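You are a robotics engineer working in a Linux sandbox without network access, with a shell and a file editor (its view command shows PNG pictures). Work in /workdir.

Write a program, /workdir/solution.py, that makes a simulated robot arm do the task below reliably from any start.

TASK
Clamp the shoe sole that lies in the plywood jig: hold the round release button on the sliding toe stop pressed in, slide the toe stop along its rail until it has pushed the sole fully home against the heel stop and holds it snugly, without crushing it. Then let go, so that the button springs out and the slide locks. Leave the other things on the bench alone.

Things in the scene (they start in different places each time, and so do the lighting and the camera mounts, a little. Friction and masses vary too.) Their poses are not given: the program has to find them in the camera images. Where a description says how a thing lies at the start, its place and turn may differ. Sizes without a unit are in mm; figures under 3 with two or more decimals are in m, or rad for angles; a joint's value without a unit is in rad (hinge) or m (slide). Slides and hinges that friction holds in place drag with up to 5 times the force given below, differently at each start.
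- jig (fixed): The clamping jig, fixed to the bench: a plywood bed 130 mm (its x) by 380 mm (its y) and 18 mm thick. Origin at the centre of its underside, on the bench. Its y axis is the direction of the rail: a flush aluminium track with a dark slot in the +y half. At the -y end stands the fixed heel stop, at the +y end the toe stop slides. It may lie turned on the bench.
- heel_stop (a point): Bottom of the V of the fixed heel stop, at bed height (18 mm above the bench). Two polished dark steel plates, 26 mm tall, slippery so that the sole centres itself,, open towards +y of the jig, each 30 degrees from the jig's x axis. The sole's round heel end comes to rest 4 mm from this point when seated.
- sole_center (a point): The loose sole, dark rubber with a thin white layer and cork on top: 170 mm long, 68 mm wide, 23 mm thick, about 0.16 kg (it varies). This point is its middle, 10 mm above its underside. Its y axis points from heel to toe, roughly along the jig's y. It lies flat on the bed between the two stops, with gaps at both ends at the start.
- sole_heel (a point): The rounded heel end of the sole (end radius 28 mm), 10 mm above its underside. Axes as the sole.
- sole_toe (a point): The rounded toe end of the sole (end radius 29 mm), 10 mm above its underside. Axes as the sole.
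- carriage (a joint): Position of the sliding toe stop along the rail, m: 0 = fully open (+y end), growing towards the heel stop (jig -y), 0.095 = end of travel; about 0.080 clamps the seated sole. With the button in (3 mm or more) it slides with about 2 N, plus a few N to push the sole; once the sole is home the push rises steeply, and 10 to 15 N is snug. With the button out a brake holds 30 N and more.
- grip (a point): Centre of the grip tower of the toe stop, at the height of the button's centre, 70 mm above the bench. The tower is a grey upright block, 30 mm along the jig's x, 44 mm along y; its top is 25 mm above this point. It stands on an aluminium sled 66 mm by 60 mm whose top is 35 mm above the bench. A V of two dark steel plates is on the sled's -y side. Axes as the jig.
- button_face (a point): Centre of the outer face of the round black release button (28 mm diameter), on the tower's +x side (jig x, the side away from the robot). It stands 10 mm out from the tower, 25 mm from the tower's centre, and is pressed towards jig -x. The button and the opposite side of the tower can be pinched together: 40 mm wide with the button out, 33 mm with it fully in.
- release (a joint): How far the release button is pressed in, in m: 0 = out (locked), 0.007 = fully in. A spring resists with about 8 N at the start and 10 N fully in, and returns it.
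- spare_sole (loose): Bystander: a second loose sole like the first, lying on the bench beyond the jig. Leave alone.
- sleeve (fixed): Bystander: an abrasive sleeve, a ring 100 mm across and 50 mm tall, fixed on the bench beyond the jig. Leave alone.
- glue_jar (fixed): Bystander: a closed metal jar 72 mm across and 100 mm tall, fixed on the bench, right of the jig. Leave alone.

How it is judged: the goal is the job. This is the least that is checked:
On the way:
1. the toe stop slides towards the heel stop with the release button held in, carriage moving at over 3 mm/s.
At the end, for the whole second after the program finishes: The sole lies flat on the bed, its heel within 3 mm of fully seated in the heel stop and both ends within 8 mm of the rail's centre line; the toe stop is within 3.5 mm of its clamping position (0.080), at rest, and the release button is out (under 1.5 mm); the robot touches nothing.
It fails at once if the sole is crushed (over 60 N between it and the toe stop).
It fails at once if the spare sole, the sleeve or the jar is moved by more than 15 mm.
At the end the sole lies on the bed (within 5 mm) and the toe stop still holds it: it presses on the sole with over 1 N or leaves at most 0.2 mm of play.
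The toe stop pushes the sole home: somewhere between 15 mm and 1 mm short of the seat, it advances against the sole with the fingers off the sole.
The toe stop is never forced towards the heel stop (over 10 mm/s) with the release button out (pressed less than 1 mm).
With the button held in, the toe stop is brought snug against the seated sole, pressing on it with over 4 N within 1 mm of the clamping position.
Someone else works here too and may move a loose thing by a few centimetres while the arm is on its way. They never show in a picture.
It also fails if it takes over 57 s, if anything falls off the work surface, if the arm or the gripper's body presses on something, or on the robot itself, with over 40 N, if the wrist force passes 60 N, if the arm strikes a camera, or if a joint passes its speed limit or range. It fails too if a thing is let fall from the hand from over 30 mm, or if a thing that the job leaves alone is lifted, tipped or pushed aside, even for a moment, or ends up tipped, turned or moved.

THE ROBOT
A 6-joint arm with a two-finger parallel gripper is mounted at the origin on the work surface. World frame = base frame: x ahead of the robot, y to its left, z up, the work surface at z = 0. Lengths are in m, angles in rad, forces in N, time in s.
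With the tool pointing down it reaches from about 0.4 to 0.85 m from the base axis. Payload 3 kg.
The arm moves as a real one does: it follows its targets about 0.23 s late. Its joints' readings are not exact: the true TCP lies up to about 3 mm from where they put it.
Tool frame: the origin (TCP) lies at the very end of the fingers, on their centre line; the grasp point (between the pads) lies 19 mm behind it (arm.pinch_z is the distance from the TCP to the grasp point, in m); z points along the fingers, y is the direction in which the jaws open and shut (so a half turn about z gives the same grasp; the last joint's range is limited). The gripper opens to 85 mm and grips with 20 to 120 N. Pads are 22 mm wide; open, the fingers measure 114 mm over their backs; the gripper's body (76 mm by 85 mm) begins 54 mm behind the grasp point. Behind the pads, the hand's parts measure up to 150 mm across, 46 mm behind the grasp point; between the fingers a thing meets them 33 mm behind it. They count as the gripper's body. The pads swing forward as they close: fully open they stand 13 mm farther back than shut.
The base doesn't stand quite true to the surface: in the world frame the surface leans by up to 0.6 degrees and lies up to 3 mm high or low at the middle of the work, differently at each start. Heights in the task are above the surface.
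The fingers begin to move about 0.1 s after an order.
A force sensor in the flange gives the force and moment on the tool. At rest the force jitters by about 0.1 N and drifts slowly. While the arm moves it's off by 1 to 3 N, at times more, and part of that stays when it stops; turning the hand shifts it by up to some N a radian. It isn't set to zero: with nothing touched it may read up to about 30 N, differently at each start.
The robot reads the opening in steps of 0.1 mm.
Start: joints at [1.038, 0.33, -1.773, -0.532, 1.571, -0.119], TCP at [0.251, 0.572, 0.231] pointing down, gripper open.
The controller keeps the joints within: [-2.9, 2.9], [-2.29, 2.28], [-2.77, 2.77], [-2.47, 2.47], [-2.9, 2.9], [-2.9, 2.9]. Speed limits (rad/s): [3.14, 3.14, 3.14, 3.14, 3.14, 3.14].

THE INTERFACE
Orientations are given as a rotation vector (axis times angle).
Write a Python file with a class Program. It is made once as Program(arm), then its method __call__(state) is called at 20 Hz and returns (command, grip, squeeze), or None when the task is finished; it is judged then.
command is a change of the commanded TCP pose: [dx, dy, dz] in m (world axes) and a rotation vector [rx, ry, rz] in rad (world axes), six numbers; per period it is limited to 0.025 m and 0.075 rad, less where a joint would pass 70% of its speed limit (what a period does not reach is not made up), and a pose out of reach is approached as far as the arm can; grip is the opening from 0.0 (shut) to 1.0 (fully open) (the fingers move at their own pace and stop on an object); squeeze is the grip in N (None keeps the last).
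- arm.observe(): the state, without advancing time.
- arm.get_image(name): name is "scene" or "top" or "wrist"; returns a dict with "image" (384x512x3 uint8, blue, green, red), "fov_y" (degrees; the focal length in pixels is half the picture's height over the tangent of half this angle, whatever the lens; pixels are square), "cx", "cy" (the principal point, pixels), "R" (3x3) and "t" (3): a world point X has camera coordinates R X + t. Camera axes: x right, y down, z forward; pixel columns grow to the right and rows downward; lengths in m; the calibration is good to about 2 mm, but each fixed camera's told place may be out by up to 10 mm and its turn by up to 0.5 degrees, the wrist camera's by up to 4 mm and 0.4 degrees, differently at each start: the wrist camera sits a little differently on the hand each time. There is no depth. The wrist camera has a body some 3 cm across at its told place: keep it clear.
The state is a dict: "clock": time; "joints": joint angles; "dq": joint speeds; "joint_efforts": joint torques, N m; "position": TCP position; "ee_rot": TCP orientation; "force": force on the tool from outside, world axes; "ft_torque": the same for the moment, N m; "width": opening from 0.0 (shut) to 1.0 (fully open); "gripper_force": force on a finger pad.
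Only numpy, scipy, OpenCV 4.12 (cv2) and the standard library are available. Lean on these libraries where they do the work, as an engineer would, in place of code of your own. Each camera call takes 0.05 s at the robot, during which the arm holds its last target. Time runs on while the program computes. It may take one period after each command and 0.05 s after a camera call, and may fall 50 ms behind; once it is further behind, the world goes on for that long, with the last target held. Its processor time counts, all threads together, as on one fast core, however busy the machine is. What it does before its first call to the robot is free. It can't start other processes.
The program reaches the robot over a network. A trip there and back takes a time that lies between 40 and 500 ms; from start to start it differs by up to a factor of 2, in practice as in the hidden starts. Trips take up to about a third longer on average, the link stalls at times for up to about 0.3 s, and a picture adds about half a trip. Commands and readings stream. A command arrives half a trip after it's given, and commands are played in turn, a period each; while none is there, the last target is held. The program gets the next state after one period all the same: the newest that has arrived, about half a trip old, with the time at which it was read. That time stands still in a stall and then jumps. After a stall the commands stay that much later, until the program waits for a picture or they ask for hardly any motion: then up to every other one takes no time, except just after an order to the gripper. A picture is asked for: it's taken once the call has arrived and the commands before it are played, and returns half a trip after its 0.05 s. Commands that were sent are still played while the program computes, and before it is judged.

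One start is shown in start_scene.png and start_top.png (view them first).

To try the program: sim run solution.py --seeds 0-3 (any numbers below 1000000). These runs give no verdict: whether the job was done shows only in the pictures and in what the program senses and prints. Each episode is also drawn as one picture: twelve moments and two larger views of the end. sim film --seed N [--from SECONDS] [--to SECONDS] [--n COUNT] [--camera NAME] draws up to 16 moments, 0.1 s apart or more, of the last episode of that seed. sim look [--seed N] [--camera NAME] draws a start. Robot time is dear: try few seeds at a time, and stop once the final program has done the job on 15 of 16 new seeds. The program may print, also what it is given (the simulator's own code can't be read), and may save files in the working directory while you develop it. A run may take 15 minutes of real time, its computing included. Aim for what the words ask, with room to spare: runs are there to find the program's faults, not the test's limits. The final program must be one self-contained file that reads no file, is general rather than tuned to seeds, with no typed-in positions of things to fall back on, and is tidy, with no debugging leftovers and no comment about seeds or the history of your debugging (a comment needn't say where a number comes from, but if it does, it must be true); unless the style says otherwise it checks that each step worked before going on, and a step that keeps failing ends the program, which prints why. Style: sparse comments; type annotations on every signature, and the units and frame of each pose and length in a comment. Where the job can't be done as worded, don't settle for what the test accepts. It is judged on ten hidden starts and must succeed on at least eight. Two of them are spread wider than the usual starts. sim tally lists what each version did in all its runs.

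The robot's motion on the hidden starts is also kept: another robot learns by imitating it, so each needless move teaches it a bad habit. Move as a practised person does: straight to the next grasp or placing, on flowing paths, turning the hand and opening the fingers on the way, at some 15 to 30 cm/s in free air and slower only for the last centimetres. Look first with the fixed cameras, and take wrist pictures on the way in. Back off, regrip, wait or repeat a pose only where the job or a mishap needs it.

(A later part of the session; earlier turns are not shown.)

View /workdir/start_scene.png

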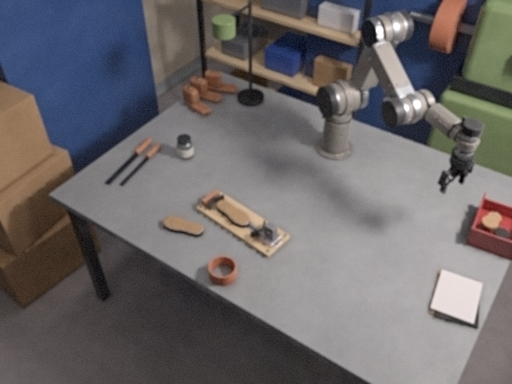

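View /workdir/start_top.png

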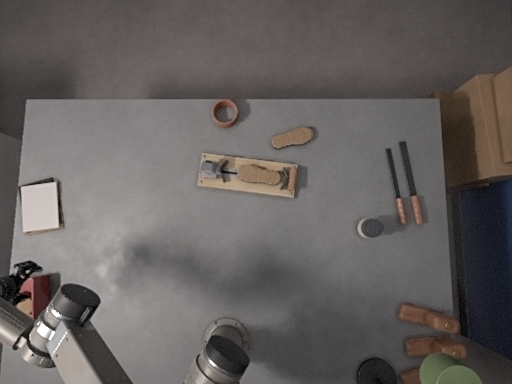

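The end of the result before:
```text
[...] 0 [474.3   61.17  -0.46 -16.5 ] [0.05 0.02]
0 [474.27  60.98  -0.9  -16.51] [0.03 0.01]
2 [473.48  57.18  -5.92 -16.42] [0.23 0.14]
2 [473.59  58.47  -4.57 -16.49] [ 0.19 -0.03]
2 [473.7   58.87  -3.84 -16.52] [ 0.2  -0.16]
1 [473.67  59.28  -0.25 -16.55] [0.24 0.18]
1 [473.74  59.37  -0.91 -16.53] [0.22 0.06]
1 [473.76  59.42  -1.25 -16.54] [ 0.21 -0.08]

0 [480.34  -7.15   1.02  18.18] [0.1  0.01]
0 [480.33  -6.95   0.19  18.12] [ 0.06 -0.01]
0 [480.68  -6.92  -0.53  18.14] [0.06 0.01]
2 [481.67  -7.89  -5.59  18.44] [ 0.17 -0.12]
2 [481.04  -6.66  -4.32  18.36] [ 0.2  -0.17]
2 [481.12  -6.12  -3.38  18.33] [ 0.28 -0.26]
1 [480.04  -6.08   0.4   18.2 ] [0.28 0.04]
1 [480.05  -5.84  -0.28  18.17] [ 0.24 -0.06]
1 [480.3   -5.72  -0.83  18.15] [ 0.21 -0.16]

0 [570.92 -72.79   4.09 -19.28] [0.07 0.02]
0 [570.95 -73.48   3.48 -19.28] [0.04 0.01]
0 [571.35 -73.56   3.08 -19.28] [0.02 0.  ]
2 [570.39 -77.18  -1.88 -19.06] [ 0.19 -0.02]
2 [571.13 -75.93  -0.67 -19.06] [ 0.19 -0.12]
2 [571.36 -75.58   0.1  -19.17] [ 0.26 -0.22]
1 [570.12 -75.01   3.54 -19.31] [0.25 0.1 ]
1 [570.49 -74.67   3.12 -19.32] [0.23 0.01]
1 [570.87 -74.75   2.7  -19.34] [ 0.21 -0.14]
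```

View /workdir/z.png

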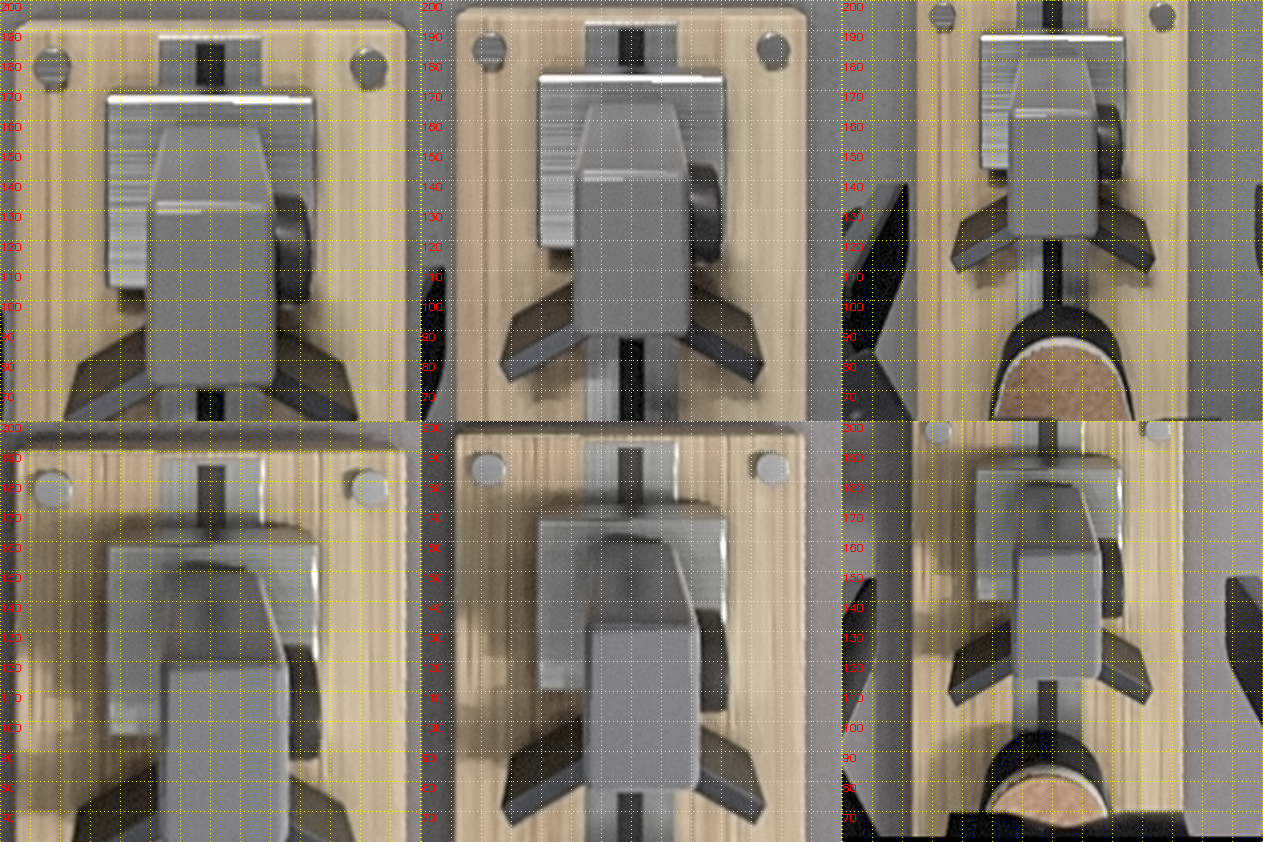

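```bash
cd /workdir; cat > vision.py <<'E'
"""Clamp the sole: pinch the toe stop's button, slide the stop home until snug, let go.

Lengths are in m, angles in rad, forces in N and times in s. Frames: world (robot base),
jig (centre of the bed's underside, y along the rail), stop (the jig frame moved along
the rail to below the tower's centre) and tool (TCP).
A jig pose is [x, y, z, yaw] in the world frame (m, rad).
An outline has rows [point (m), unit normal], the normal leading from bright to dark.
"""
from typing import Any, Generator, Optional

import cv2
import numpy as np
from scipy.interpolate import BPoly
from scipy.ndimage import gaussian_filter1d, map_coordinates
from scipy.optimize import least_squares
from scipy.spatial.transform import Rotation

Array = np.ndarray
Record = dict[str, Any]
Command = tuple[Array, float, float]
Steps = Generator[Command, None, Any]

UP = np.array([0.0, 0.0, 1.0])  # world
BED_X, BED_Y, BED_Z = 0.065, 0.190, 0.018  # m, jig: half width, half length, top
BOLT_X, BOLT_Y, BOLT_Z, BOLT_RADIUS = 0.053, 0.178, 0.021, 0.006  # m, jig
PAD_TIP_Z = -0.013  # m, tool, fingers open
STROKE = 0.085  # m, tool y


class Failure(Exception):
    """A step did not work."""


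def intrinsics(view: Record) -> Array:
    focal = view["image"].shape[0] / 2 / np.tan(np.radians(view["fov_y"]) / 2)  # pixels
    return np.array([[focal, 0, view["cx"]], [0, focal, view["cy"]], [0, 0, 1]])


def project(view: Record, points: Array) -> Array:
    # Points (m, world) to pixels.
    rays = (points @ view["R"].T + view["t"]) @ intrinsics(view).T
    return rays[..., :2] / rays[..., 2:]


def unproject(view: Record, pixels: Array, height: float | Array) -> Array:
    # Pixels to points (m, world) at the given height (m, world z).
    eye = -view["R"].T @ view["t"]
    rays = np.c_[pixels, np.ones(len(pixels))] @ np.linalg.inv(intrinsics(view)).T @ view["R"]
    return eye + rays * (height - eye[2]) / rays[:, 2:]


def axes(jig: Array) -> Array:
    # Rows: the jig's x, y and z axes in the world frame.
    return Rotation.from_rotvec(jig[3] * UP).as_matrix().T


def to_world(jig: Array, points: Array | list[float]) -> Array:
    # m, jig to m, world.
    return np.asarray(points) @ axes(jig) + jig[:3]


def warmth(view: Record) -> Array:
    image = view["image"].astype(np.float32)
    return cv2.GaussianBlur(image[..., 2] - image[..., 0], (0, 0), 0.8)


def log_brightness(view: Record) -> Array:
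    grey = cv2.cvtColor(view["image"], cv2.COLOR_BGR2GRAY).astype(np.float32)
    return np.log(cv2.GaussianBlur(grey, (0, 0), 0.7) + 30)


def sample(channel: Array, pixels: Array) -> Array:
    return map_coordinates(channel, [pixels[..., 1], pixels[..., 0]], order=1, mode="nearest")


def find_edges(view: Record, channel: Array, points: Array, normals: Array, reach: float) -> Array:
    # Pixel of the steepest fall within reach (m) of each point (m, world), along its normal.
    offsets = np.arange(-reach, reach, 0.00025)
    pixels = project(view, points[:, None] + offsets[:, None] * normals[:, None])
    slope = gaussian_filter1d(sample(channel, pixels), 3, axis=1, order=1, mode="nearest")
    return pixels[np.arange(len(points)), slope.argmin(axis=1)]


def find_jig(view: Record) -> Array:
    # Rough jig pose from a fixed camera: the wood-coloured patch the size of the bed.
    image = cv2.GaussianBlur(view["image"], (0, 0), 0.7)
    yellow = cv2.cvtColor(image, cv2.COLOR_BGR2LAB)[..., 2].astype(np.float32)
    rows, columns = yellow.shape
    yellow -= np.median(yellow[rows // 4:-rows // 4, columns // 4:-columns // 4])
    best, least = None, 0.05  # m, tolerated error in size
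    for level in (5, 8, 11):
        mask = cv2.morphologyEx((yellow > level).astype(np.uint8), cv2.MORPH_CLOSE, np.ones((3, 3)))
        for contour in cv2.findContours(mask, cv2.RETR_EXTERNAL, cv2.CHAIN_APPROX_NONE)[0]:
            if len(contour) < 80:
                continue
            border = unproject(view, contour[:, 0], BED_Z)[:, :2]  # m, world
            centre, (width, length), angle = cv2.minAreaRect(border.astype(np.float32))
            if width > length:
                width, length, angle = length, width, angle + 90
            error = abs(width - 2 * BED_X) + abs(length - 2 * BED_Y)
            if error < least:
                # The jig's x axis points away from the robot.
                best, least = np.array([*centre, 0, np.radians((angle + 90) % 180 - 90)]), error
    if best is None:
        raise Failure("the jig is not in the picture")
    return best


def fit_outline(view: Record, channel: Array, jig: Array, outline: Array, reach: float) -> tuple[Array, Array]:
    # Jig pose that lays the outline (jig frame) on edges within reach (m), and the misfits (m).
    points, normals = outline[:, :3], outline[:, 3:]
    edges = find_edges(view, channel, to_world(jig, points), normals @ axes(jig), reach)

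    def misfit(pose: Array) -> Array:
        seen = (unproject(view, edges, points[:, 2:] + pose[2]) - pose[:3]) @ axes(pose).T
        return ((seen - points) * normals).sum(axis=1)

    fit = least_squares(misfit, jig, loss="soft_l1", f_scale=0.0003, x_scale="jac", ftol=1e-4, max_nfev=30)
    return fit.x, np.abs(fit.fun)


def refine_jig(view: Record, jig: Array) -> Array:
    # Jig pose from a wrist picture of the bed's open end.
    sides = [(s * BED_X, y, BED_Z, s, 0, 0) for s in (-1, 1) for y in np.linspace(0.02, 0.165, 30)]
    end = [(s * x, BED_Y, BED_Z / 2, 0, 1, 0) for s in (-1, 1) for x in np.linspace(0.022, 0.042, 8)]
    bolts = [(s * BOLT_X + BOLT_RADIUS * np.cos(a), BOLT_Y + BOLT_RADIUS * np.sin(a), BOLT_Z,
              -np.cos(a), -np.sin(a), 0) for s in (-1, 1) for a in np.arange(16) * np.pi / 8]
    channel = warmth(view)
    for outline, reach in ((sides + end, 0.035), (sides + end, 0.012), (sides + bolts, 0.004)):
        jig, misfit = fit_outline(view, channel, jig, np.array(outline), reach)
    if max(np.median(part) for part in np.split(misfit, [len(sides)])) > 0.001 or abs(jig[2]) > 0.02:
        raise Failure("the bed's outline does not match the wrist picture")
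    return jig


def stop_outline() -> Array:
    # Stop frame: the V's plates, the button's flanks and the tower's edge over the slot.
    cos, sin = np.cos(np.pi / 6), np.sin(np.pi / 6)
    rows = [(x, -0.022, 0.095, 0, -1, 0) for x in np.linspace(-0.002, 0.002, 4)]
    for s in (-1, 1):
        rows += [(s * d * cos, -0.047 - d * sin, 0.044, s * sin, cos, 0) for d in np.linspace(0.022, 0.044, 10)]
        rows += [(s * (0.040 + d * sin), -0.070 + d * cos, 0.044, -s * cos, sin, 0) for d in (0.002, 0.004, 0.006)]
        rows += [(x, s * 0.0145, 0.070, 0, -s, 0) for x in (0.019, 0.021, 0.023)]
    return np.array(rows)


def find_tower(view: Record, jig: Array) -> float:
    # Place of the tower's centre along the rail (m, jig y).
    outline, channel = stop_outline(), log_brightness(view)
    places = np.arange(0.04, BED_Y, 0.0002)
    points = outline[:, :3] + places[:, None, None] * [0, 1, 0]
    bright, dark = (sample(channel, project(view, to_world(jig, points + step * outline[:, 3:])))
                    for step in (-0.0007, 0.0007))
    score = np.tanh((bright - dark) / 0.4).mean(axis=1)
    if score.max() < 0.35:
        raise Failure("the toe stop is not in the wrist picture")
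    return float(places[score.argmax()])


def camera_shift(view: Record, state: Record) -> float:
    # Where the wrist camera sees the middle of the open jaws (m, tool y): its mounting error.
    tool = Rotation.from_rotvec(state["ee_rot"])
    side = np.repeat([-1.0, 1.0], 9)
    tips = np.c_[np.tile(np.linspace(-0.006, 0.006, 9), 2), side * STROKE / 2, np.full(18, PAD_TIP_Z)]
    points, across = tool.apply(tips) + state["position"], tool.apply([0, 1, 0])  # m, world
    edges = find_edges(view, log_brightness(view), points, np.outer(side, across), 0.008)
    shifts = (unproject(view, edges, points[:, 2:]) - points) @ across
    left, right = np.median(shifts.reshape(2, -1), axis=1)
    print(np.round(shifts*1e3,1))
    return float(left + right) / 2 if abs(left - right) < 0.005 else 0.0
E
cat > t.py <<'E'
from vision import *
import pickle,glob,time
np.set_printoptions(suppress=True,linewidth=200)
for f in sorted(glob.glob('data/p1*')):
    d=pickle.load(open(f,'rb'));t=time.time();q0=find_jig(d['top']);print('top',np.round(q0*[1e3,1e3,1e3,57.3],1),time.time()-t)
    try:print('scene',np.round(find_jig(d['scene'])*[1e3,1e3,1e3,57.3],1))
    except Failure as e:print(e)
    for v in d['w']:
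        t=time.time();q=refine_jig(v,q0);y=find_tower(v,q);print(np.round(q*[1e3,1e3,1e3,57.3],2),y,camera_shift(v,v['st']),time.time()-t)
    T=Rotation.from_rotvec(v['st']['ee_rot']);print(T.inv().apply(-v['R'].T@v['t']-v['st']['position']),(v['R']@T.as_matrix()).round(4).ravel())
E
python3 t.py
```

```text
top [600.7 -32.9   0.    3.4] 0.09924149513244629
scene [613.6 -29.4   0.    3.3]
[-1.7 -1.7 -1.7 -1.7 -1.7 -1.7 -1.7 -1.7 -1.7  0.5  0.5  0.5  0.5  0.5  0.5  0.5  0.5  0.5]
[598.4  -30.46  -1.58   3.35] 0.12999999999999945 -0.0006247678271541338 0.024256467819213867
[-1.5 -1.5 -1.5 -1.5 -1.5 -1.5 -1.5 -1.5 -1.5  1.   1.   1.   1.   0.8  1.   1.   1.   1. ]
[598.61 -29.93  -1.93   3.31] 0.13039999999999946 -0.00024989175215934525 0.019128084182739258
[-1.5 -1.5 -1.5 -1.5 -1.5 -1.5 -1.5 -1.5 -1.5  1.   0.8  1.   1.   0.8  1.   1.   1.   1. ]
[599.03 -29.97  -2.13   3.34] 0.13039999999999946 -0.00024988011435548847 0.017299175262451172
[ 0.07640549 -0.00713955 -0.14282057] [ 0.0007  1.      0.0011 -0.9543  0.001  -0.2989 -0.2989 -0.0009  0.9543]
top [484.3  69.3   0.  -16.5] 0.002659320831298828
scene [482.4  81.1   0.  -15.9]
[-0.7 -0.7 -0.7 -0.7 -0.7 -0.7 -0.7 -0.5 -0.5 -0.  -0.  -0.  -0.  -0.  -0.  -0.   0.3  0.3]
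[473.87  59.69  -0.22 -16.51] 0.1413999999999994 -0.0003749141199798763 0.02083444595336914
[-0.5 -0.5 -0.2 -0.5 -0.5 -0.5 -0.2 -0.2  7.   0.5  0.5  0.5  0.5  0.5  0.5  0.5  0.8  1. ]
[473.81  59.63  -0.8  -16.52] 0.1417999999999994 5.124190563185471e-09 0.020468711853027344
[-0.5 -0.5 -0.5 -0.5 -0.5 -0.5 -0.2 -0.2  2.   0.3  0.3  0.5  0.3  0.3  0.5  0.5  0.5  0.8]
[473.9   59.71  -1.17 -16.51] 0.1415999999999994 1.7951639869930036e-08 0.02147054672241211
[ 0.07640983 -0.00713138 -0.1428024 ] [ 0.0007  1.      0.0011 -0.9543  0.001  -0.2989 -0.2989 -0.0009  0.9543]
top [475.   13.8   0.   18.1] 0.003122568130493164
scene [-326.4 -848.3    0.   -14. ]
[-4.  -4.  -4.  -4.  -4.  -4.  -4.  -4.  -4.7 -2.5 -2.5 -2.5 -2.5 -2.8 -2.5 -2.5 -2.8 -2.5]
[479.92  -5.84   0.58  18.17] 0.13599999999999943 -0.00324998561410929 0.02293252944946289
[-4.2 -4.  -4.  -4.  -4.2 -4.2 -4.2 -4.5 -4.5 -2.3 -2.3 -2.3 -2.3 -2.3 -2.3 -2.3 -2.3 -2. ]
[479.92  -5.54  -0.14  18.15] 0.13519999999999943 -0.003249833806587947 0.02183675765991211
[ 5.   5.   5.   5.   4.7  4.7  4.7  4.7  4.7 -2.5 -2.5 -2.5 -2.5 -2.5 -2.5 -2.5 -2.5 -2.3]
[480.25  -5.44  -0.78  18.16] 0.13519999999999943 0.0 0.023310422897338867
[ 0.07640157 -0.00713884 -0.14280072] [ 0.0007  1.      0.0011 -0.9543  0.001  -0.2989 -0.2989 -0.0009  0.9543]
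top [579.9 -67.6   0.  -19.8] 0.0036749839782714844
scene [558.  -54.2   0.  -19.6]
[-0.7 -0.7 -0.7 -0.7 -0.7 -0.7 -0.7 -0.7 -0.5  1.3  1.   1.3  1.3  1.   1.3  1.   1.3  1.5]
[570.29 -74.56   3.72 -19.29] 0.13519999999999943 0.00025027292859334805 0.023613452911376953
[-0.2 -0.2 -0.2 -0.2 -0.2 -0.2 -0.2 -0.2  6.5  1.8  1.8  1.8  1.8  1.8  1.8  1.8  2.   2.3]
[570.61 -74.45   3.22 -19.28] 0.13539999999999944 0.0007500541512408492 0.019109010696411133
[-0.2 -0.2 -0.2 -0.2 -0.2 -0.2 -0.2 -0.2  1.5  1.8  1.8  1.8  1.8  1.8  1.8  1.8  2.   2.5]
[570.94 -74.53   2.8  -19.32] 0.13519999999999943 0.0007500782937944341 0.019729137420654297
[ 0.0764291  -0.00712781 -0.14286751] [ 0.0007  1.      0.0011 -0.9543  0.001  -0.2989 -0.2989 -0.0008  0.9543]
```

```bash
cd /workdir; sed -i '/print(np.round(shifts/d; s/np.outer(side, across), 0.008)/np.outer(side, across), 0.0065)/' vision.py
cat vision.py > probe2.py; cat >> probe2.py <<'E'
import pickle,time
class Program:
    def __init__(s,arm):
        s.arm=arm; s.g=s.run(); s.log=[];s.grip=1.;s.ph=0
    def __call__(s,st):
        s.st=st
        c=next(s.g,None)
        if c is not None: s.p=s.p+c[0][:3]; s.log.append((s.ph,s.p,st))
        return c
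    def wait(s,n):
        for i in range(n): yield np.zeros(6),s.grip,30
    def move(s,p,R,T):
        p0,R0=s.p,s.R; rv=(R*R0.inv()).as_rotvec(); n=int(T*20); u0=0
        for i in range(1,n+1):
            t=i/n;u=t*t*(3-2*t)
            yield np.r_[(p-p0)*(u-u0),rv*(u-u0)],s.grip,30
            u0=u
        s.R=R
    def run(s):
        d={'top':s.arm.get_image('top')};q=find_jig(d['top'])
        s.p=s.st['position'];s.R=Rotation.from_rotvec(s.st['ee_rot'])
        ori=lambda q:Rotation.from_matrix(np.c_[axes(q)[1],axes(q)[0],-UP])
        yield from s.move(to_world(q,[0,.15,.17]),ori(q),2.6)
        v=d['w']=s.arm.get_image('wrist');st=s.arm.observe();v['st']=st
        T=Rotation.from_rotvec(st['ee_rot']);print(T.inv().apply(-v['R'].T@v['t']-st['position']),st['position']-s.p)
        q1=refine_jig(v,q);print(q1,find_tower(v,q1))
        yield from s.wait(6)
        v=s.arm.get_image('wrist');st=s.arm.observe()
        q=refine_jig(v,q);y=find_tower(v,q);sh=camera_shift(v,st);print(q,y,sh)
        q[:3]-=sh*axes(q)[0];d['q']=q;d['y']=y
        s.ph=1;s.grip=.7
        yield from s.move(to_world(q,[.0015,y,.074-.021]),ori(q),1)
        yield from s.wait(12)
        f0=d['f0']=s.st['force'];A=axes(q)
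        s.ph=2;s.grip=0
        yield from s.wait(30)
        s.ph=3
        for i in range(500):
            f=A@(s.st['force']-f0); yy=A[1]@(s.p-q[:3])
            if f[1]>20: break
            yield np.r_[A.T@[f[0]*3e-6,-(.02 if yy>.084 else .002)*.05,0],0,0,0],0,30
        s.ph=4
        yield from s.wait(20)
        s.ph=5;s.grip=.7
        yield from s.wait(20)
        yield from s.move(s.p+.08*UP,s.R,.8)
        d['w2']=s.arm.get_image('wrist');d['log']=s.log
        pickle.dump(d,open(f'/workdir/data/p2_{time.time_ns()}.pkl','wb'))
E
sim run probe2.py --seeds 4-5
cat > show.py <<'E'
import pickle,glob,sys
from vision import *
np.set_printoptions(suppress=True,linewidth=200,precision=2,floatmode='fixed')
for f in sorted(glob.glob('data/p2*')):
    d=pickle.load(open(f,'rb'));q=d['q'];A=axes(q);print(f)
    L=d['log']
    for i,(ph,p,st) in enumerate(L):
        if ph and i%(3 if ph!=3 or L[min(i+25,len(L)-1)][0]>3 else 8)==0: print(ph,i,'%.2f'%st['clock'],A@(p-q[:3])*1e3,A@(st['position']-q[:3])*1e3,A@(st['force']-d['f0']),'%.1f %.1f'%(st['width']*85,st['gripper_force']))
E
python3 show.py
```

```text
seed 4: stopped at 7.48 s: the force at the wrist passed 60 N (7.48 s, 0.05 s of it while the program computed)
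  peaks (forces smoothed over 0.04 s; joint_speed as a share of its limit): {'wrist_N': 60.83, 'joint_speed': 0.2}
  printed:
    [ 0.0808643  -0.01437554 -0.14457356] [-0.00347934  0.00441316  0.0022893 ]
    [ 0.56515671 -0.00181916 -0.00283507 -0.28905386] 0.12699999999999947
    [ 0.56501848 -0.00179483 -0.00261368 -0.2894341 ] 0.12739999999999949 -0.0007501534511319269
seed 5: ran (24.91 s, 0.06 s of it while the program computed)
  peaks (forces smoothed over 0.04 s; joint_speed as a share of its limit): {'wrist_N': 49.4, 'joint_speed': 0.18}
  printed:
    [ 0.07989654 -0.0139246  -0.14438791] [-0.0033219   0.00260293  0.00179285]
    [ 0.60003876  0.14349585 -0.00148579 -0.15262682] 0.14819999999999936
    [ 0.60004968  0.14360832 -0.00152554 -0.15225466] 0.14799999999999935 0.000500009303830797
seed 4 drawn, picture: /workdir/pics/film_8_4.png
seed 5 drawn, picture: /workdir/pics/film_8_5.png
2 run
data/p2_1799214743707055080.pkl
1 60 3.96 [  0.16 148.02 164.33] [  0.16 148.32 172.11] [-1.55 -0.33  0.63] 85.0 0.0
1 63 4.12 [  0.38 148.02 145.92] [  0.16 148.30 172.09] [-1.20 -0.40  0.67] 85.0 0.0
1 66 4.27 [  0.68 148.01 121.12] [ -0.09 148.17 170.25] [-0.69  0.18  1.11] 69.5 0.0
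1 69 4.41 [  1.00 148.01  94.72] [  2.08 149.29 164.91] [0.33 0.51 2.71] 59.5 0.0
1 72 4.56 [  1.28 148.00  71.52] [  1.72 149.10 146.78] [-0.63 -0.23  1.05] 59.5 0.0
1 75 4.71 [  1.46 148.00  56.32] [  1.99 149.25 124.17] [-0.89  0.32  1.18] 59.5 0.0
1 78 4.86 [  1.50 148.00  53.00] [  2.27 149.38  99.87] [-1.25  0.31  1.34] 59.5 0.0
1 81 5.01 [  1.50 148.00  53.00] [  2.34 149.42  77.68] [-0.63  0.73  0.77] 59.5 0.0
1 84 5.17 [  1.50 148.00  53.00] [  2.22 148.63  61.78] [-0.20 -0.33  0.97] 59.5 0.0
1 87 5.31 [  1.50 148.00  53.00] [  2.08 148.23  56.17] [ 0.44 -0.27 -0.12] 59.5 0.0
2 90 5.46 [  1.50 148.00  53.00] [  1.94 148.18  54.41] [0.00 0.00 0.00] 59.5 0.0
2 93 5.61 [  1.50 148.00  53.00] [  1.86 148.12  53.87] [-0.01 -0.86 -0.16] 59.5 0.0
2 96 5.77 [  1.50 148.00  53.00] [  1.80 148.09  53.68] [ 0.22 -0.87  0.28] 59.0 0.0
2 99 5.92 [  1.50 148.00  53.00] [  2.76 148.08  54.51] [ 9.82 -1.30 11.78] 37.8 4.7
2 102 6.06 [  1.50 148.00  53.00] [  2.44 148.76  54.63] [-8.22 -3.47 32.40] 32.5 29.0
2 105 6.21 [  1.50 148.00  53.00] [  2.43 148.76  54.62] [-8.51 -3.59 32.28] 32.5 29.1
2 108 6.37 [  1.50 148.00  53.00] [  2.43 148.77  54.63] [-8.56 -3.40 32.39] 32.5 29.1
2 111 6.51 [  1.50 148.00  53.00] [  2.44 148.77  54.63] [-8.53 -3.77 32.29] 32.5 29.1
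2 114 6.66 [  1.50 148.00  53.00] [  2.43 148.77  54.62] [-8.32 -3.63 32.33] 32.5 29.1
2 117 6.81 [  1.50 148.00  53.00] [  2.43 148.77  54.62] [-8.43 -3.56 32.55] 32.5 29.1
3 120 6.96 [  1.47 147.00  53.00] [  2.43 148.76  54.62] [-8.47 -3.60 32.63] 32.5 29.1
3 128 7.36 [  1.26 139.00  53.00] [  2.47 148.79  54.67] [-10.94  -4.65  29.34] 32.5 28.8
3 136 7.75 [  1.05 131.00  53.00] [  2.48 144.75  54.42] [-10.23   5.64  48.24] 32.5 30.8
3 144 8.16 [  0.84 123.00  53.00] [  2.44 136.41  54.34] [-7.46  6.13 46.81] 32.5 30.5
3 152 8.56 [  0.70 115.00  53.00] [  2.42 128.18  54.28] [-4.07  6.70 44.50] 32.5 30.1
3 160 8.96 [  0.61 107.00  53.00] [  2.40 120.00  54.20] [-3.28  5.74 43.48] 32.5 29.9
3 168 9.36 [ 0.56 99.00 53.00] [  2.39 111.86  54.13] [-1.33  6.07 42.99] 32.5 29.7
3 176 9.76 [ 0.54 91.00 53.00] [  2.37 103.77  54.06] [-0.45  5.95 41.82] 32.5 29.6
3 184 10.16 [ 0.53 83.90 53.00] [ 2.37 95.69 53.99] [-0.04  6.10 40.11] 32.5 29.5
3 192 10.55 [ 0.52 83.10 53.00] [ 2.36 88.35 53.92] [-0.56  6.04 40.36] 32.5 29.5
3 200 10.96 [ 0.52 82.30 53.00] [ 2.37 86.42 53.91] [-0.06  5.65 40.99] 32.5 29.4
3 208 11.36 [ 0.52 81.50 53.00] [ 2.36 85.57 53.89] [ 0.53  5.86 39.80] 32.5 29.4
3 216 11.76 [ 0.53 80.70 53.00] [ 2.36 84.80 53.89] [-0.27  6.21 39.91] 32.5 29.4
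3 224 12.16 [ 0.53 79.90 53.00] [ 2.36 84.00 53.88] [ 0.02  5.90 39.81] 32.5 29.4
3 232 12.56 [ 0.53 79.10 53.00] [ 2.35 83.19 53.86] [-0.33  6.00 39.48] 32.5 29.4
3 240 12.96 [ 0.52 78.30 53.00] [ 2.36 82.39 53.88] [ 0.15  5.76 39.92] 32.5 29.4
3 248 13.36 [ 0.52 77.50 53.00] [ 2.36 81.58 53.86] [ 0.50  5.55 39.41] 32.5 29.4
3 256 13.76 [ 0.53 76.70 53.00] [ 2.36 80.77 53.86] [ 0.58  5.49 39.21] 32.5 29.4
3 264 14.15 [ 0.55 75.90 53.00] [ 2.35 79.99 53.85] [ 0.33  5.66 39.82] 32.5 29.4
3 272 14.56 [ 0.55 75.10 53.00] [ 2.35 79.18 53.83] [-0.19  6.01 39.74] 32.5 29.4
3 280 14.97 [ 0.54 74.30 53.00] [ 2.36 78.37 53.84] [-0.67  6.07 40.37] 32.5 29.4
3 288 15.26 [ 0.52 73.50 53.00] [ 2.36 77.77 53.83] [-1.07  6.07 40.02] 32.5 29.4
3 296 15.76 [ 0.51 72.70 53.00] [ 2.36 76.79 53.82] [-0.17  6.16 39.09] 32.5 29.3
3 304 16.16 [ 0.51 71.90 53.00] [ 2.36 75.97 53.82] [ 0.07  5.76 39.29] 32.5 29.3
3 312 16.56 [ 0.53 71.10 53.00] [ 2.36 75.16 53.82] [ 1.37  5.72 38.93] 32.5 29.3
3 320 16.96 [ 0.54 70.30 53.00] [ 2.36 74.37 53.80] [ 0.08  5.84 39.88] 32.5 29.3
3 328 17.36 [ 0.55 69.50 53.00] [ 2.35 73.64 53.79] [ 0.61  7.27 39.14] 32.5 29.2
3 336 17.76 [ 0.56 68.70 53.00] [ 2.35 72.84 53.79] [ 0.61  6.81 37.99] 32.5 29.2
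3 344 18.16 [ 0.57 67.90 53.00] [ 2.36 72.04 53.79] [ 0.33  6.38 38.40] 32.5 29.3
3 352 18.57 [ 0.58 67.10 53.00] [ 2.35 71.22 53.77] [ 0.30  6.93 39.17] 32.5 29.3
3 360 18.97 [ 0.58 66.30 53.00] [ 2.36 70.42 53.76] [ 0.07  6.77 39.37] 32.5 29.3
3 363 19.10 [ 0.58 66.00 53.00] [ 2.36 70.14 53.76] [-0.07  6.50 39.36] 32.5 29.3
3 366 19.26 [ 0.58 65.70 53.00] [ 2.35 69.83 53.76] [-0.38  6.46 39.56] 32.5 29.3
3 369 19.40 [ 0.58 65.40 53.00] [ 2.36 69.54 53.76] [-0.03  6.76 39.57] 32.5 29.3
3 372 19.56 [ 0.58 65.10 53.00] [ 2.35 69.24 53.76] [ 1.17  7.35 39.01] 32.5 29.2
3 375 19.71 [ 0.61 64.80 53.00] [ 2.33 69.17 53.76] [ 3.68 10.58 36.76] 32.5 28.8
3 378 19.86 [ 0.65 64.50 53.00] [ 2.32 69.09 53.78] [ 5.53 13.14 34.88] 32.5 28.6
3 381 20.01 [ 0.71 64.20 53.00] [ 2.30 69.04 53.80] [ 7.34 15.61 32.51] 32.5 28.4
3 384 20.15 [ 0.79 63.90 53.00] [ 2.29 69.02 53.81] [ 9.39 17.54 30.97] 32.5 28.2
3 387 20.31 [ 0.88 63.60 53.00] [ 2.27 68.99 53.82] [10.63 19.56 29.39] 32.5 28.0
4 390 20.46 [ 0.88 63.60 53.00] [ 2.26 68.94 53.81] [11.27 21.59 28.47] 32.5 27.9
4 393 20.60 [ 0.88 63.60 53.00] [ 2.26 68.94 53.81] [11.56 22.04 29.01] 32.5 27.9
4 396 20.75 [ 0.88 63.60 53.00] [ 2.27 68.90 53.80] [11.50 23.19 28.96] 32.5 27.9
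4 399 20.91 [ 0.88 63.60 53.00] [ 2.27 68.89 53.80] [11.31 23.65 29.26] 32.5 27.9
4 402 21.06 [ 0.88 63.60 53.00] [ 2.27 68.89 53.81] [11.48 23.58 28.99] 32.5 27.9
4 405 21.21 [ 0.88 63.60 53.00] [ 2.26 68.89 53.81] [11.45 23.68 28.99] 32.5 27.9
5 408 21.37 [ 0.88 63.60 53.00] [ 2.27 68.89 53.80] [11.42 23.93 29.29] 32.5 27.9
5 411 21.51 [ 0.88 63.60 53.00] [ 2.27 68.89 53.81] [11.33 23.69 28.98] 32.5 27.9
5 414 21.65 [ 0.88 63.60 53.00] [ 2.26 68.89 53.81] [11.42 23.92 29.10] 32.5 27.9
5 417 21.81 [ 0.88 63.60 53.00] [ 0.54 66.30 51.46] [ 2.89  2.21 -2.36] 50.6 1.5
5 420 21.96 [ 0.88 63.60 53.00] [ 0.62 64.88 51.05] [-0.01  0.19  0.61] 59.5 0.0
5 423 22.11 [ 0.88 63.60 53.00] [ 0.61 64.18 51.47] [-0.60  0.54  0.55] 59.5 0.0
5 426 22.27 [ 0.88 63.60 53.00] [ 0.89 64.01 52.75] [-0.43  0.74  0.26] 59.5 0.0
5 429 22.41 [ 0.88 63.60 56.44] [ 0.99 63.93 53.25] [-0.22  0.35  0.72] 59.5 0.0
5 432 22.56 [ 0.88 63.60 71.55] [ 1.01 63.88 53.46] [-0.46  0.22  0.49] 59.5 0.0
5 435 22.71 [ 0.88 63.60 93.00] [ 1.00 63.84 53.69] [-0.67  0.30  0.04] 59.5 0.0
5 438 22.87 [  0.88  63.60 114.45] [ 0.79 63.73 58.22] [-0.02 -0.52 -0.78] 59.5 0.0
5 441 23.01 [  0.88  63.60 129.56] [ 0.00 63.43 69.58] [-0.14  0.69 -0.71] 59.5 0.0
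```

View /workdir/pics/film_8_5.png

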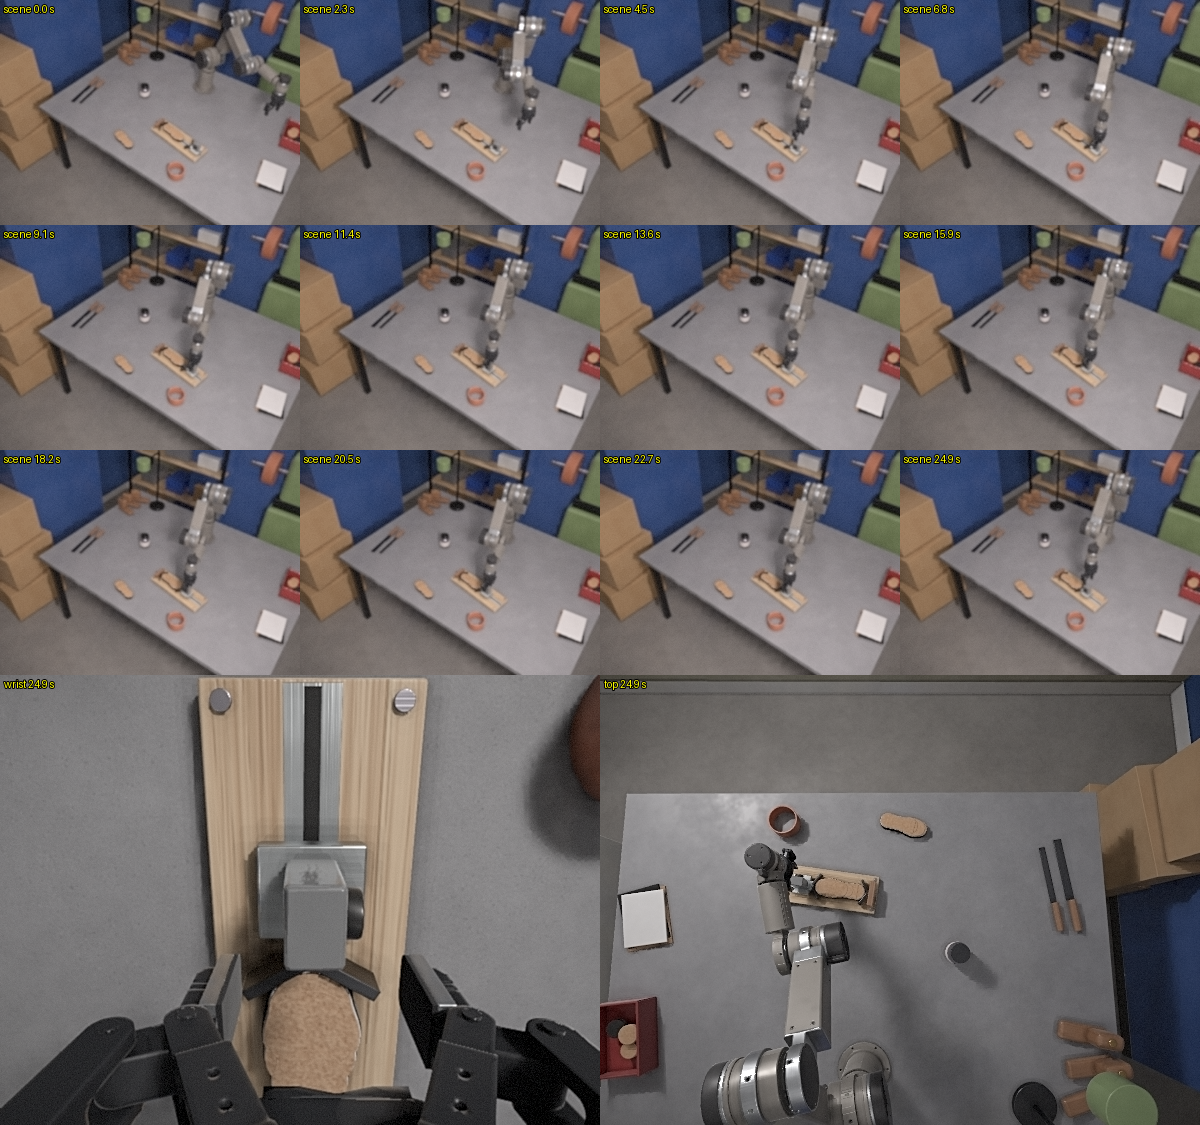

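```bash
cd /workdir; python3 - <<'E'
s=open('vision.py').read()
s=s[:s.index('def camera_shift')]
s=s.replace('''PAD_TIP_Z = -0.013  # m, tool, fingers open
STROKE = 0.085  # m, tool y
''','''CLAMP_Y = 0.069  # m, jig: the tower's centre when the stop meets a seated sole
PINCH_X, PINCH_Z = 0.0015, 0.054  # m, jig: TCP with the pads on the button
LOOK_Y, LOOK_Z = 0.145, 0.170  # m, jig: TCP for the wrist picture
CLEAR_Z = 0.150  # m, jig: TCP clear of the tower

STROKE = 0.085  # m, tool y
READY_WIDTH, PRESSED_WIDTH = 0.062, 0.033  # m, tool y
PAD_TIP_Z = -0.013  # m, tool, fingers open
PAD_SWING = 0.001  # m, tool z: the pads' advance while they press the button
CAMERA_PLACE = np.array([0.0764, -0.0071, -0.1428])  # m, tool: nominal wrist camera mount
CAMERA_AXES = Rotation.from_euler("zy", [np.pi / 2, -0.3035]).as_matrix()  # columns, tool

PERIOD = 0.05  # s
SQUEEZE = 30.0  # N
SNUG = 10.5  # N on top of the sliding drag
STIFFNESS = np.array([12e3, 9e3, 30e3])  # N/m, jig axes: the arm holding the tower
''')
s+='''def camera_shift(view: Record) -> float:
    # Where the wrist camera sees the middle of the open jaws (m, tool y): its mounting error.
    mount = {**view, "R": CAMERA_AXES.T, "t": -CAMERA_AXES.T @ CAMERA_PLACE}
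    channel, shifts = log_brightness(view), np.arange(-0.0065, 0.0066, 0.00025)
    falls = []
    for side in (-1, 1):
        tips = [[(x, side * STROKE / 2 + shift, PAD_TIP_Z) for x in np.linspace(-0.006, 0.004, 9)]
                for shift in shifts]  # m, tool
        profile = sample(channel, project(mount, np.array(tips))).mean(axis=1)
        falls.append(np.maximum(-side * gaussian_filter1d(profile, 2, order=1, mode="nearest"), 0))
    score = np.outer(*falls) * (np.abs(shifts[:, None] - shifts) < 0.0045)
    left, right = np.unravel_index(score.argmax(), score.shape)
    return float(shifts[left] + shifts[right]) / 2 if score.any() else 0.0


def pinch_turn(jig: Array) -> Rotation:
    # Tool in the world frame: pointing down, jaws across the rail, camera at the open end.
    across, along, _ = axes(jig)
    return Rotation.from_matrix(np.c_[along, across, -UP])


def ease(duration: float) -> Array:
    # Share of a move done after each period.
    time = np.linspace(0, 1, max(round(duration / PERIOD), 1) + 1)[1:]
    return time * time * (3 - 2 * time)


class Program:
    def __init__(self, arm: Any) -> None:
        cv2.setNumThreads(1)
        cv2.cvtColor(np.zeros((2, 2, 3), np.uint8), cv2.COLOR_BGR2LAB)  # builds OpenCV's tables
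        self.arm = arm
        self.state = arm.observe()
        self.targets = [np.array(self.state["position"])]  # m, world: commanded TCP, per period
        self.turn = Rotation.from_rotvec(self.state["ee_rot"])  # commanded tool, world
        self.opening = STROKE  # m, tool y
        self.lag = 0  # periods from a command to the reading that shows it
        self.unloaded = np.zeros(3)  # N, world: force reading with nothing touched
        self.steps = self.clamp_sole()

    def __call__(self, state: Record) -> Optional[Command]:
        self.state = state
        try:
            return next(self.steps, None)
        except Failure as failure:
            print(f"Giving up: {failure}.")
            return None

    def command(self, target: Array, turn: Optional[Rotation] = None) -> Command:
        # One period's step to the TCP pose (m, world).
        turn = self.turn if turn is None else turn
        step = np.r_[target - self.targets[-1], (turn * self.turn.inv()).as_rotvec()]
        self.targets.append(target)
        self.turn = turn
        return step, self.opening / STROKE, SQUEEZE

    def move(self, points: list[Array], turn: Rotation, speed: float) -> Steps:
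        # Bezier path through the control points (m, world) at a mean speed (m/s).
        path = BPoly(np.array([self.targets[-1], *points])[:, None], [0, 1])(np.linspace(0, 1, 100))
        arc = np.r_[0, np.linalg.norm(np.diff(path, axis=0), axis=1).cumsum()]  # m
        start, swing = self.turn, (turn * self.turn.inv()).as_rotvec()
        for share in ease(max(arc[-1] / speed, np.linalg.norm(swing) / 0.8, 0.4)):
            target = np.array([np.interp(share * arc[-1], arc, axis) for axis in path.T])
            yield self.command(target, Rotation.from_rotvec(share * swing) * start)

    def wait_for(self, done: Callable[[], bool], complaint: str) -> Steps:
        for _ in range(50):
            if done():
                return
            yield self.command(self.targets[-1])
        raise Failure(complaint)

    def width(self) -> float:
        return self.state["width"] * STROKE  # m, tool y

    def load(self, jig: Array) -> Array:
        return axes(jig) @ (self.state["force"] - self.unloaded)  # N, jig axes

    def place(self, jig: Array) -> Array:
        return to_jig(jig, self.state["position"])  # m, jig: measured TCP

    def comply(self, jig: Array, push: float = 0.0) -> Array:
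        # Next TCP target (m, jig) towards a push (N) along the rail and no load across it.
        # A reading answers the target of one lag ago, so that is the one corrected.
        now, then = to_jig(jig, self.targets[-1]), to_jig(jig, self.targets[-1 - self.lag])
        return now + 0.3 * (then + (self.load(jig) - [0, push, 0]) / STIFFNESS - now)

    def survey(self) -> Array:
        for camera in ("top", "scene", "top"):
            try:
                return find_jig(self.arm.get_image(camera))
            except Failure as failure:
                print(f"{camera} camera: {failure}.")
        raise Failure("no fixed camera shows the jig")

    def approach(self, jig: Array) -> Steps:
        # Goes to the viewpoint over the bed's open end, and times the lag on the way.
        goal = to_world(jig, [0, LOOK_Y, LOOK_Z])  # m, world
        lags = []
        for command in self.move([goal + 0.07 * UP, goal], pinch_turn(jig), 0.22):
            lags.append(np.linalg.norm(self.targets[::-1] - self.state["position"], axis=1).argmin())
            yield command
        self.lag = int(np.median(lags[len(lags) // 2:]))

    def pinch(self, jig: Array, tower: float) -> Steps:
        # tower: m, jig y.
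        goal = to_world(jig, [PINCH_X, tower, PINCH_Z])  # m, world
        self.opening, self.unloaded = READY_WIDTH, self.state["force"]
        for command in self.move([goal + 0.08 * UP, goal + 0.06 * UP, goal], pinch_turn(jig), 0.11):
            if np.linalg.norm(self.load(jig)) > 15:
                raise Failure("the hand met something on the way down")
            yield command
        yield from self.wait_for(lambda: np.linalg.norm(self.state["position"] - goal) < 0.004,
                                 "the hand did not reach the tower")
        self.opening, self.unloaded = 0.0, self.state["force"]
        yield self.command(goal + PAD_SWING * UP)
        yield from self.wait_for(self.button_held, "the pinch did not press the button in")
        for _ in range(60):
            if np.abs(self.load(jig)[[0, 2]]).max() < 12:
                return
            yield self.command(to_world(jig, self.comply(jig)))
        raise Failure("the hand strains against the rail")

    def button_held(self) -> bool:
        return abs(self.width() - PRESSED_WIDTH) < 0.002 and self.state["gripper_force"] > SQUEEZE / 2

    def check_hold(self, jig: Array) -> None:
        if not self.button_held():
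            raise Failure("the button slipped from the pinch")
        if np.linalg.norm(self.load(jig)) > 42:
            raise Failure("the toe stop is jammed")

    def slide(self, jig: Array) -> Steps:
        # Slides to just short of the seat and returns the drag (N) met at the end.
        start, end = to_jig(jig, self.targets[-1])[1], CLAMP_Y + 0.0005  # m, jig y
        for share in ease(0.5 + abs(start - end) / 0.04):
            self.check_hold(jig)
            target = self.comply(jig)
            target[1] = start + share * (end - start)
            yield self.command(to_world(jig, target))

    def tighten(self, jig: Array) -> Steps:
        drags, steady = [self.load(jig)[1]], 0  # N
        for _ in range(200):
            self.check_hold(jig)
            push, short = self.load(jig)[1], self.place(jig)[1] - CLAMP_Y  # N; m, jig y
            if short > 0.0025:
                drags.append(push)
            if short < -0.005:
                raise Failure("the toe stop met no sole at the seat")
            goal = np.clip(np.median(drags), 2, 15) + SNUG  # N
            steady = steady + 1 if abs(push - goal) < 2 else 0
            if steady >= 4:
                if short > 0.003:
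                    raise Failure("the sole stopped short of the seat")
                return
            yield self.command(to_world(jig, self.comply(jig, goal + 1)))
        raise Failure("the push did not settle")

    def let_go(self, jig: Array) -> Steps:
        self.opening = STROKE
        here = np.array(self.state["position"])  # m, world
        yield self.command(self.targets[-1])
        yield self.command(here)
        yield from self.wait_for(lambda: self.width() > 0.045, "the fingers did not open")
        yield from self.move([np.r_[here[:2], jig[2] + CLEAR_Z]], self.turn, 0.14)

    def clamp_sole(self) -> Steps:
        jig = self.survey()
        yield from self.approach(jig)
        view = self.arm.get_image("wrist")
        seen = refine_jig(view, jig)
        tower = find_tower(view, seen)
        jig = seen - np.r_[camera_shift(view) * axes(seen)[0], 0]
        yield from self.pinch(jig, tower)
        yield from self.slide(jig)
        yield from self.tighten(jig)
        yield from self.let_go(jig)
        print(tower, camera_shift(view), self.lag, find_tower(self.arm.get_image("wrist"), seen))
'''
s=s.replace('Any, Generator','Any, Callable, Generator').replace('''def warmth''','''def to_jig(jig: Array, points: Array) -> Array:
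    # m, world to m, jig.
    return (points - jig[:3]) @ axes(jig).T


def warmth''').replace("(unproject(view, edges, points[:, 2:] + pose[2]) - pose[:3]) @ axes(pose).T","to_jig(pose, unproject(view, edges, points[:, 2:] + pose[2]))")
open('solution.py','w').write(s)
E
cat > harness.txt <<'E'

import pickle as _p,time as _t
_P=Program
class _Arm:
    def __init__(s,a,w): s.a=a;s.w=w;s.pinch_z=a.pinch_z
    def observe(s): return s.a.observe()
    def get_image(s,n):
        v=s.a.get_image(n);s.w(('img',n,v));return v
class Program(_P):
    def __init__(s,arm):
        n=f'/workdir/data/r_{_t.time_ns()}.pkl';print(n);s._f=open(n,'wb');_P.__init__(s,_Arm(arm,s._w));s._j=None
    def _w(s,x): _p.dump(x,s._f);s._f.flush()
    def load(s,j): s._j=j;return _P.load(s,j)
    def __call__(s,st):
        c=_P.__call__(s,st);g=s.steps;ph=[]
        while g is not None and hasattr(g,'gi_code'): ph.append(g.gi_code.co_name);g=g.gi_yieldfrom
        s._w(('st','/'.join(ph[1:]),s.targets[-1],st,s._j,s.unloaded));return c
E
cat > show.py <<'E'
import pickle,sys
from solution import *
np.set_printoptions(suppress=True,linewidth=200,precision=1,floatmode='fixed')
def rd(f):
    o=[];h=open(f,'rb')
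    while 1:
        try:o.append(pickle.load(h))
        except Exception:return o
if __name__=='__main__':
  for f in sys.argv[2:]:
    print(f)
    for i,(_,ph,p,st,q,f0) in enumerate(x for x in rd(f) if x[0]=='st'):
        if q is not None and i%int(sys.argv[1])==0 and st['position'][2]<.07: print(ph[-14:],'%.2f'%st['clock'],to_jig(q,p)*1e3,to_jig(q,st['position'])*1e3,axes(q)@(st['force']-f0),'%.1f %.0f'%(st['width']*85,st['gripper_force']))
E
cat > go.sh <<'E'
cat solution.py harness.txt > dev.py; sim run dev.py --seeds $1 | grep -v drawn | tee last.txt; cat last.txt >> all.txt
E
python3 - <<'E'
from solution import *
import pickle,glob
for f in sorted(glob.glob('data/p1*')): print([round(camera_shift(v)*1e3,2) for v in pickle.load(open(f,'rb'))['w']])
d=pickle.load(open(glob.glob('data/p2*')[0],'rb'));print(camera_shift(d['w']),find_tower(d['w2'],d['q']))
E
sh go.sh 4-5; python3 show.py 3 $(grep -o '/workdir/data/r_.*pkl' last.txt)
```

```text
[-0.12, -0.12, -0.12]
[0.13, 0.13, 0.13]
[-3.12, -3.12, -3.12]
[0.75, 0.75, 0.75]
seed 4: stopped at 7.09 s: the force at the wrist passed 60 N (7.09 s)
  peaks (forces smoothed over 0.04 s; joint_speed as a share of its limit): {'wrist_N': 60.18, 'joint_speed': 0.21}
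  printed:
    /workdir/data/r_1799215329138812786.pkl
    Giving up: the toe stop is jammed.
seed 5: ran (9.32 s)
  peaks (forces smoothed over 0.04 s; joint_speed as a share of its limit): {'wrist_N': 19.97, 'joint_speed': 0.22}
  printed:
    /workdir/data/r_1799215329148669365.pkl
    Giving up: the hand strains against the rail.
2 run
/workdir/data/r_1799215329138812786.pkl
pinch/wait_for 4.54 [  1.5 127.8  54.0] [  2.3 128.3  64.2] [-0.1  0.7 -1.1] 62.0 0
pinch 4.69 [  1.5 127.8  55.0] [  1.8 128.2  57.6] [0.0 0.0 0.0] 62.0 0
pinch/wait_for 4.85 [  1.5 127.8  55.0] [  1.8 128.1  55.4] [-0.1 -0.0  1.1] 62.0 0
pinch/wait_for 4.99 [  1.5 127.8  55.0] [  1.7 128.1  55.0] [-0.1  0.4  0.7] 58.5 0
pinch/wait_for 5.15 [  1.5 127.8  55.0] [  2.4 128.0  55.6] [ 9.6  1.4 11.3] 35.3 5
pinch 5.29 [  2.3 128.1  55.3] [  2.7 128.0  55.8] [14.7  3.5 12.9] 32.4 35
pinch 5.44 [  2.6 128.1  55.4] [  2.7 128.0  55.8] [14.6  3.5 12.7] 32.4 35
pinch 5.59 [  2.7 128.2  55.4] [  2.7 128.0  55.8] [14.9  3.6 12.7] 32.4 35
pinch 5.74 [  3.0 128.3  55.5] [  2.7 128.0  55.8] [14.8  3.5 12.6] 32.4 35
pinch 5.90 [  3.4 128.4  55.7] [  2.7 128.0  55.8] [14.9  3.5 12.8] 32.4 35
pinch 6.04 [  3.7 128.5  55.8] [  2.7 128.0  55.8] [14.8  3.6 12.7] 32.4 35
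pinch 6.20 [  3.9 128.6  55.8] [  2.7 128.0  55.8] [14.8  3.7 12.7] 32.4 35
slide 6.35 [  4.0 128.2  55.9] [  2.7 128.0  55.8] [9.2 0.6 9.8] 32.4 35
slide 6.50 [  4.2 126.1  56.0] [  2.7 128.0  55.8] [9.3 0.8 9.8] 32.4 35
slide 6.64 [  4.3 122.4  56.1] [  2.7 128.0  55.8] [ 7.3  0.1 12.4] 32.4 35
slide 6.79 [  4.3 117.6  56.2] [  2.8 128.0  55.8] [ 3.0  4.5 13.7] 32.4 36
slide 6.94 [  3.4 111.9  56.5] [  3.0 127.6  55.7] [-19.2   5.3  24.7] 32.4 40
/workdir/data/r_1799215329148669365.pkl
pinch/wait_for 4.17 [  1.5 148.2  54.0] [  3.8 146.5  61.4] [0.3 1.1 0.7] 62.0 0
pinch/wait_for 4.32 [  1.5 148.2  55.0] [  2.6 147.7  56.6] [ 0.5 -0.4 -0.1] 62.0 0
pinch/wait_for 4.47 [  1.5 148.2  55.0] [  2.0 148.3  55.3] [0.6 0.4 1.0] 62.0 0
pinch/wait_for 4.61 [  1.5 148.2  55.0] [  1.8 148.4  55.0] [ 1.0 -0.4  0.6] 57.3 0
pinch/wait_for 4.77 [  1.5 148.2  55.0] [  2.2 148.6  55.5] [11.0 -1.4 11.0] 34.1 5
pinch 4.92 [  2.0 147.9  55.4] [  2.3 148.7  55.6] [ 9.8 -3.4 16.5] 32.4 34
pinch 5.07 [  2.2 147.9  55.5] [  2.3 148.7  55.6] [ 9.8 -3.6 16.7] 32.4 34
pinch 5.21 [  2.3 147.8  55.5] [  2.3 148.7  55.6] [ 9.8 -3.4 16.7] 32.4 34
pinch 5.37 [  2.5 147.7  55.7] [  2.3 148.7  55.6] [ 9.9 -3.7 16.4] 32.4 34
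pinch 5.52 [  2.8 147.6  55.9] [  2.3 148.7  55.6] [10.0 -3.4 16.2] 32.4 34
pinch 5.67 [  3.0 147.5  56.0] [  2.3 148.7  55.6] [ 9.9 -3.5 16.4] 32.4 34
pinch 5.81 [  3.1 147.4  56.1] [  2.3 148.7  55.6] [ 9.9 -3.6 16.7] 32.4 34
pinch 5.97 [  3.3 147.3  56.2] [  2.3 148.7  55.6] [ 9.9 -3.5 16.5] 32.4 34
pinch 6.12 [  3.6 147.2  56.4] [  2.3 148.7  55.6] [10.0 -3.5 16.4] 32.4 34
pinch 6.27 [  3.8 147.1  56.5] [  2.3 148.7  55.6] [10.1 -3.4 16.5] 32.4 34
pinch 6.42 [  3.9 147.1  56.6] [  2.3 148.7  55.6] [10.0 -3.3 16.5] 32.4 34
pinch 6.57 [  4.2 147.0  56.8] [  2.3 148.7  55.6] [10.0 -3.2 16.5] 32.4 34
pinch 6.72 [  4.4 146.8  56.9] [  2.3 148.7  55.6] [ 9.8 -3.6 16.4] 32.4 34
pinch 6.87 [  4.6 146.8  57.0] [  2.3 148.7  55.6] [10.0 -3.5 16.4] 32.4 34
pinch 7.03 [  4.8 146.7  57.2] [  2.3 148.7  55.6] [10.1 -3.6 16.5] 32.4 34
pinch 7.17 [  5.0 146.6  57.3] [  2.3 148.7  55.6] [10.2 -3.6 16.6] 32.4 34
pinch 7.32 [  5.2 146.5  57.4] [  2.3 148.7  55.6] [10.0 -3.4 16.7] 32.4 34
pinch 7.47 [  5.3 146.3  57.5] [  2.4 148.7  55.6] [ 6.7 -5.8 13.9] 32.4 35
pinch 7.62 [  5.3 146.1  57.7] [  2.4 148.7  55.6] [ 4.8 -6.2 16.8] 32.4 35
pinch 7.76 [  5.4 145.9  57.8] [  2.4 148.7  55.6] [ 3.7 -5.9 17.1] 32.4 36
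Traceback (most recent call last):
  File "<stdin>", line 4, in <module>
  File "/workdir/solution.py", line 175, in find_tower
    raise Failure("the toe stop is not in the wrist picture")
solution.Failure: the toe stop is not in the wrist picture
```

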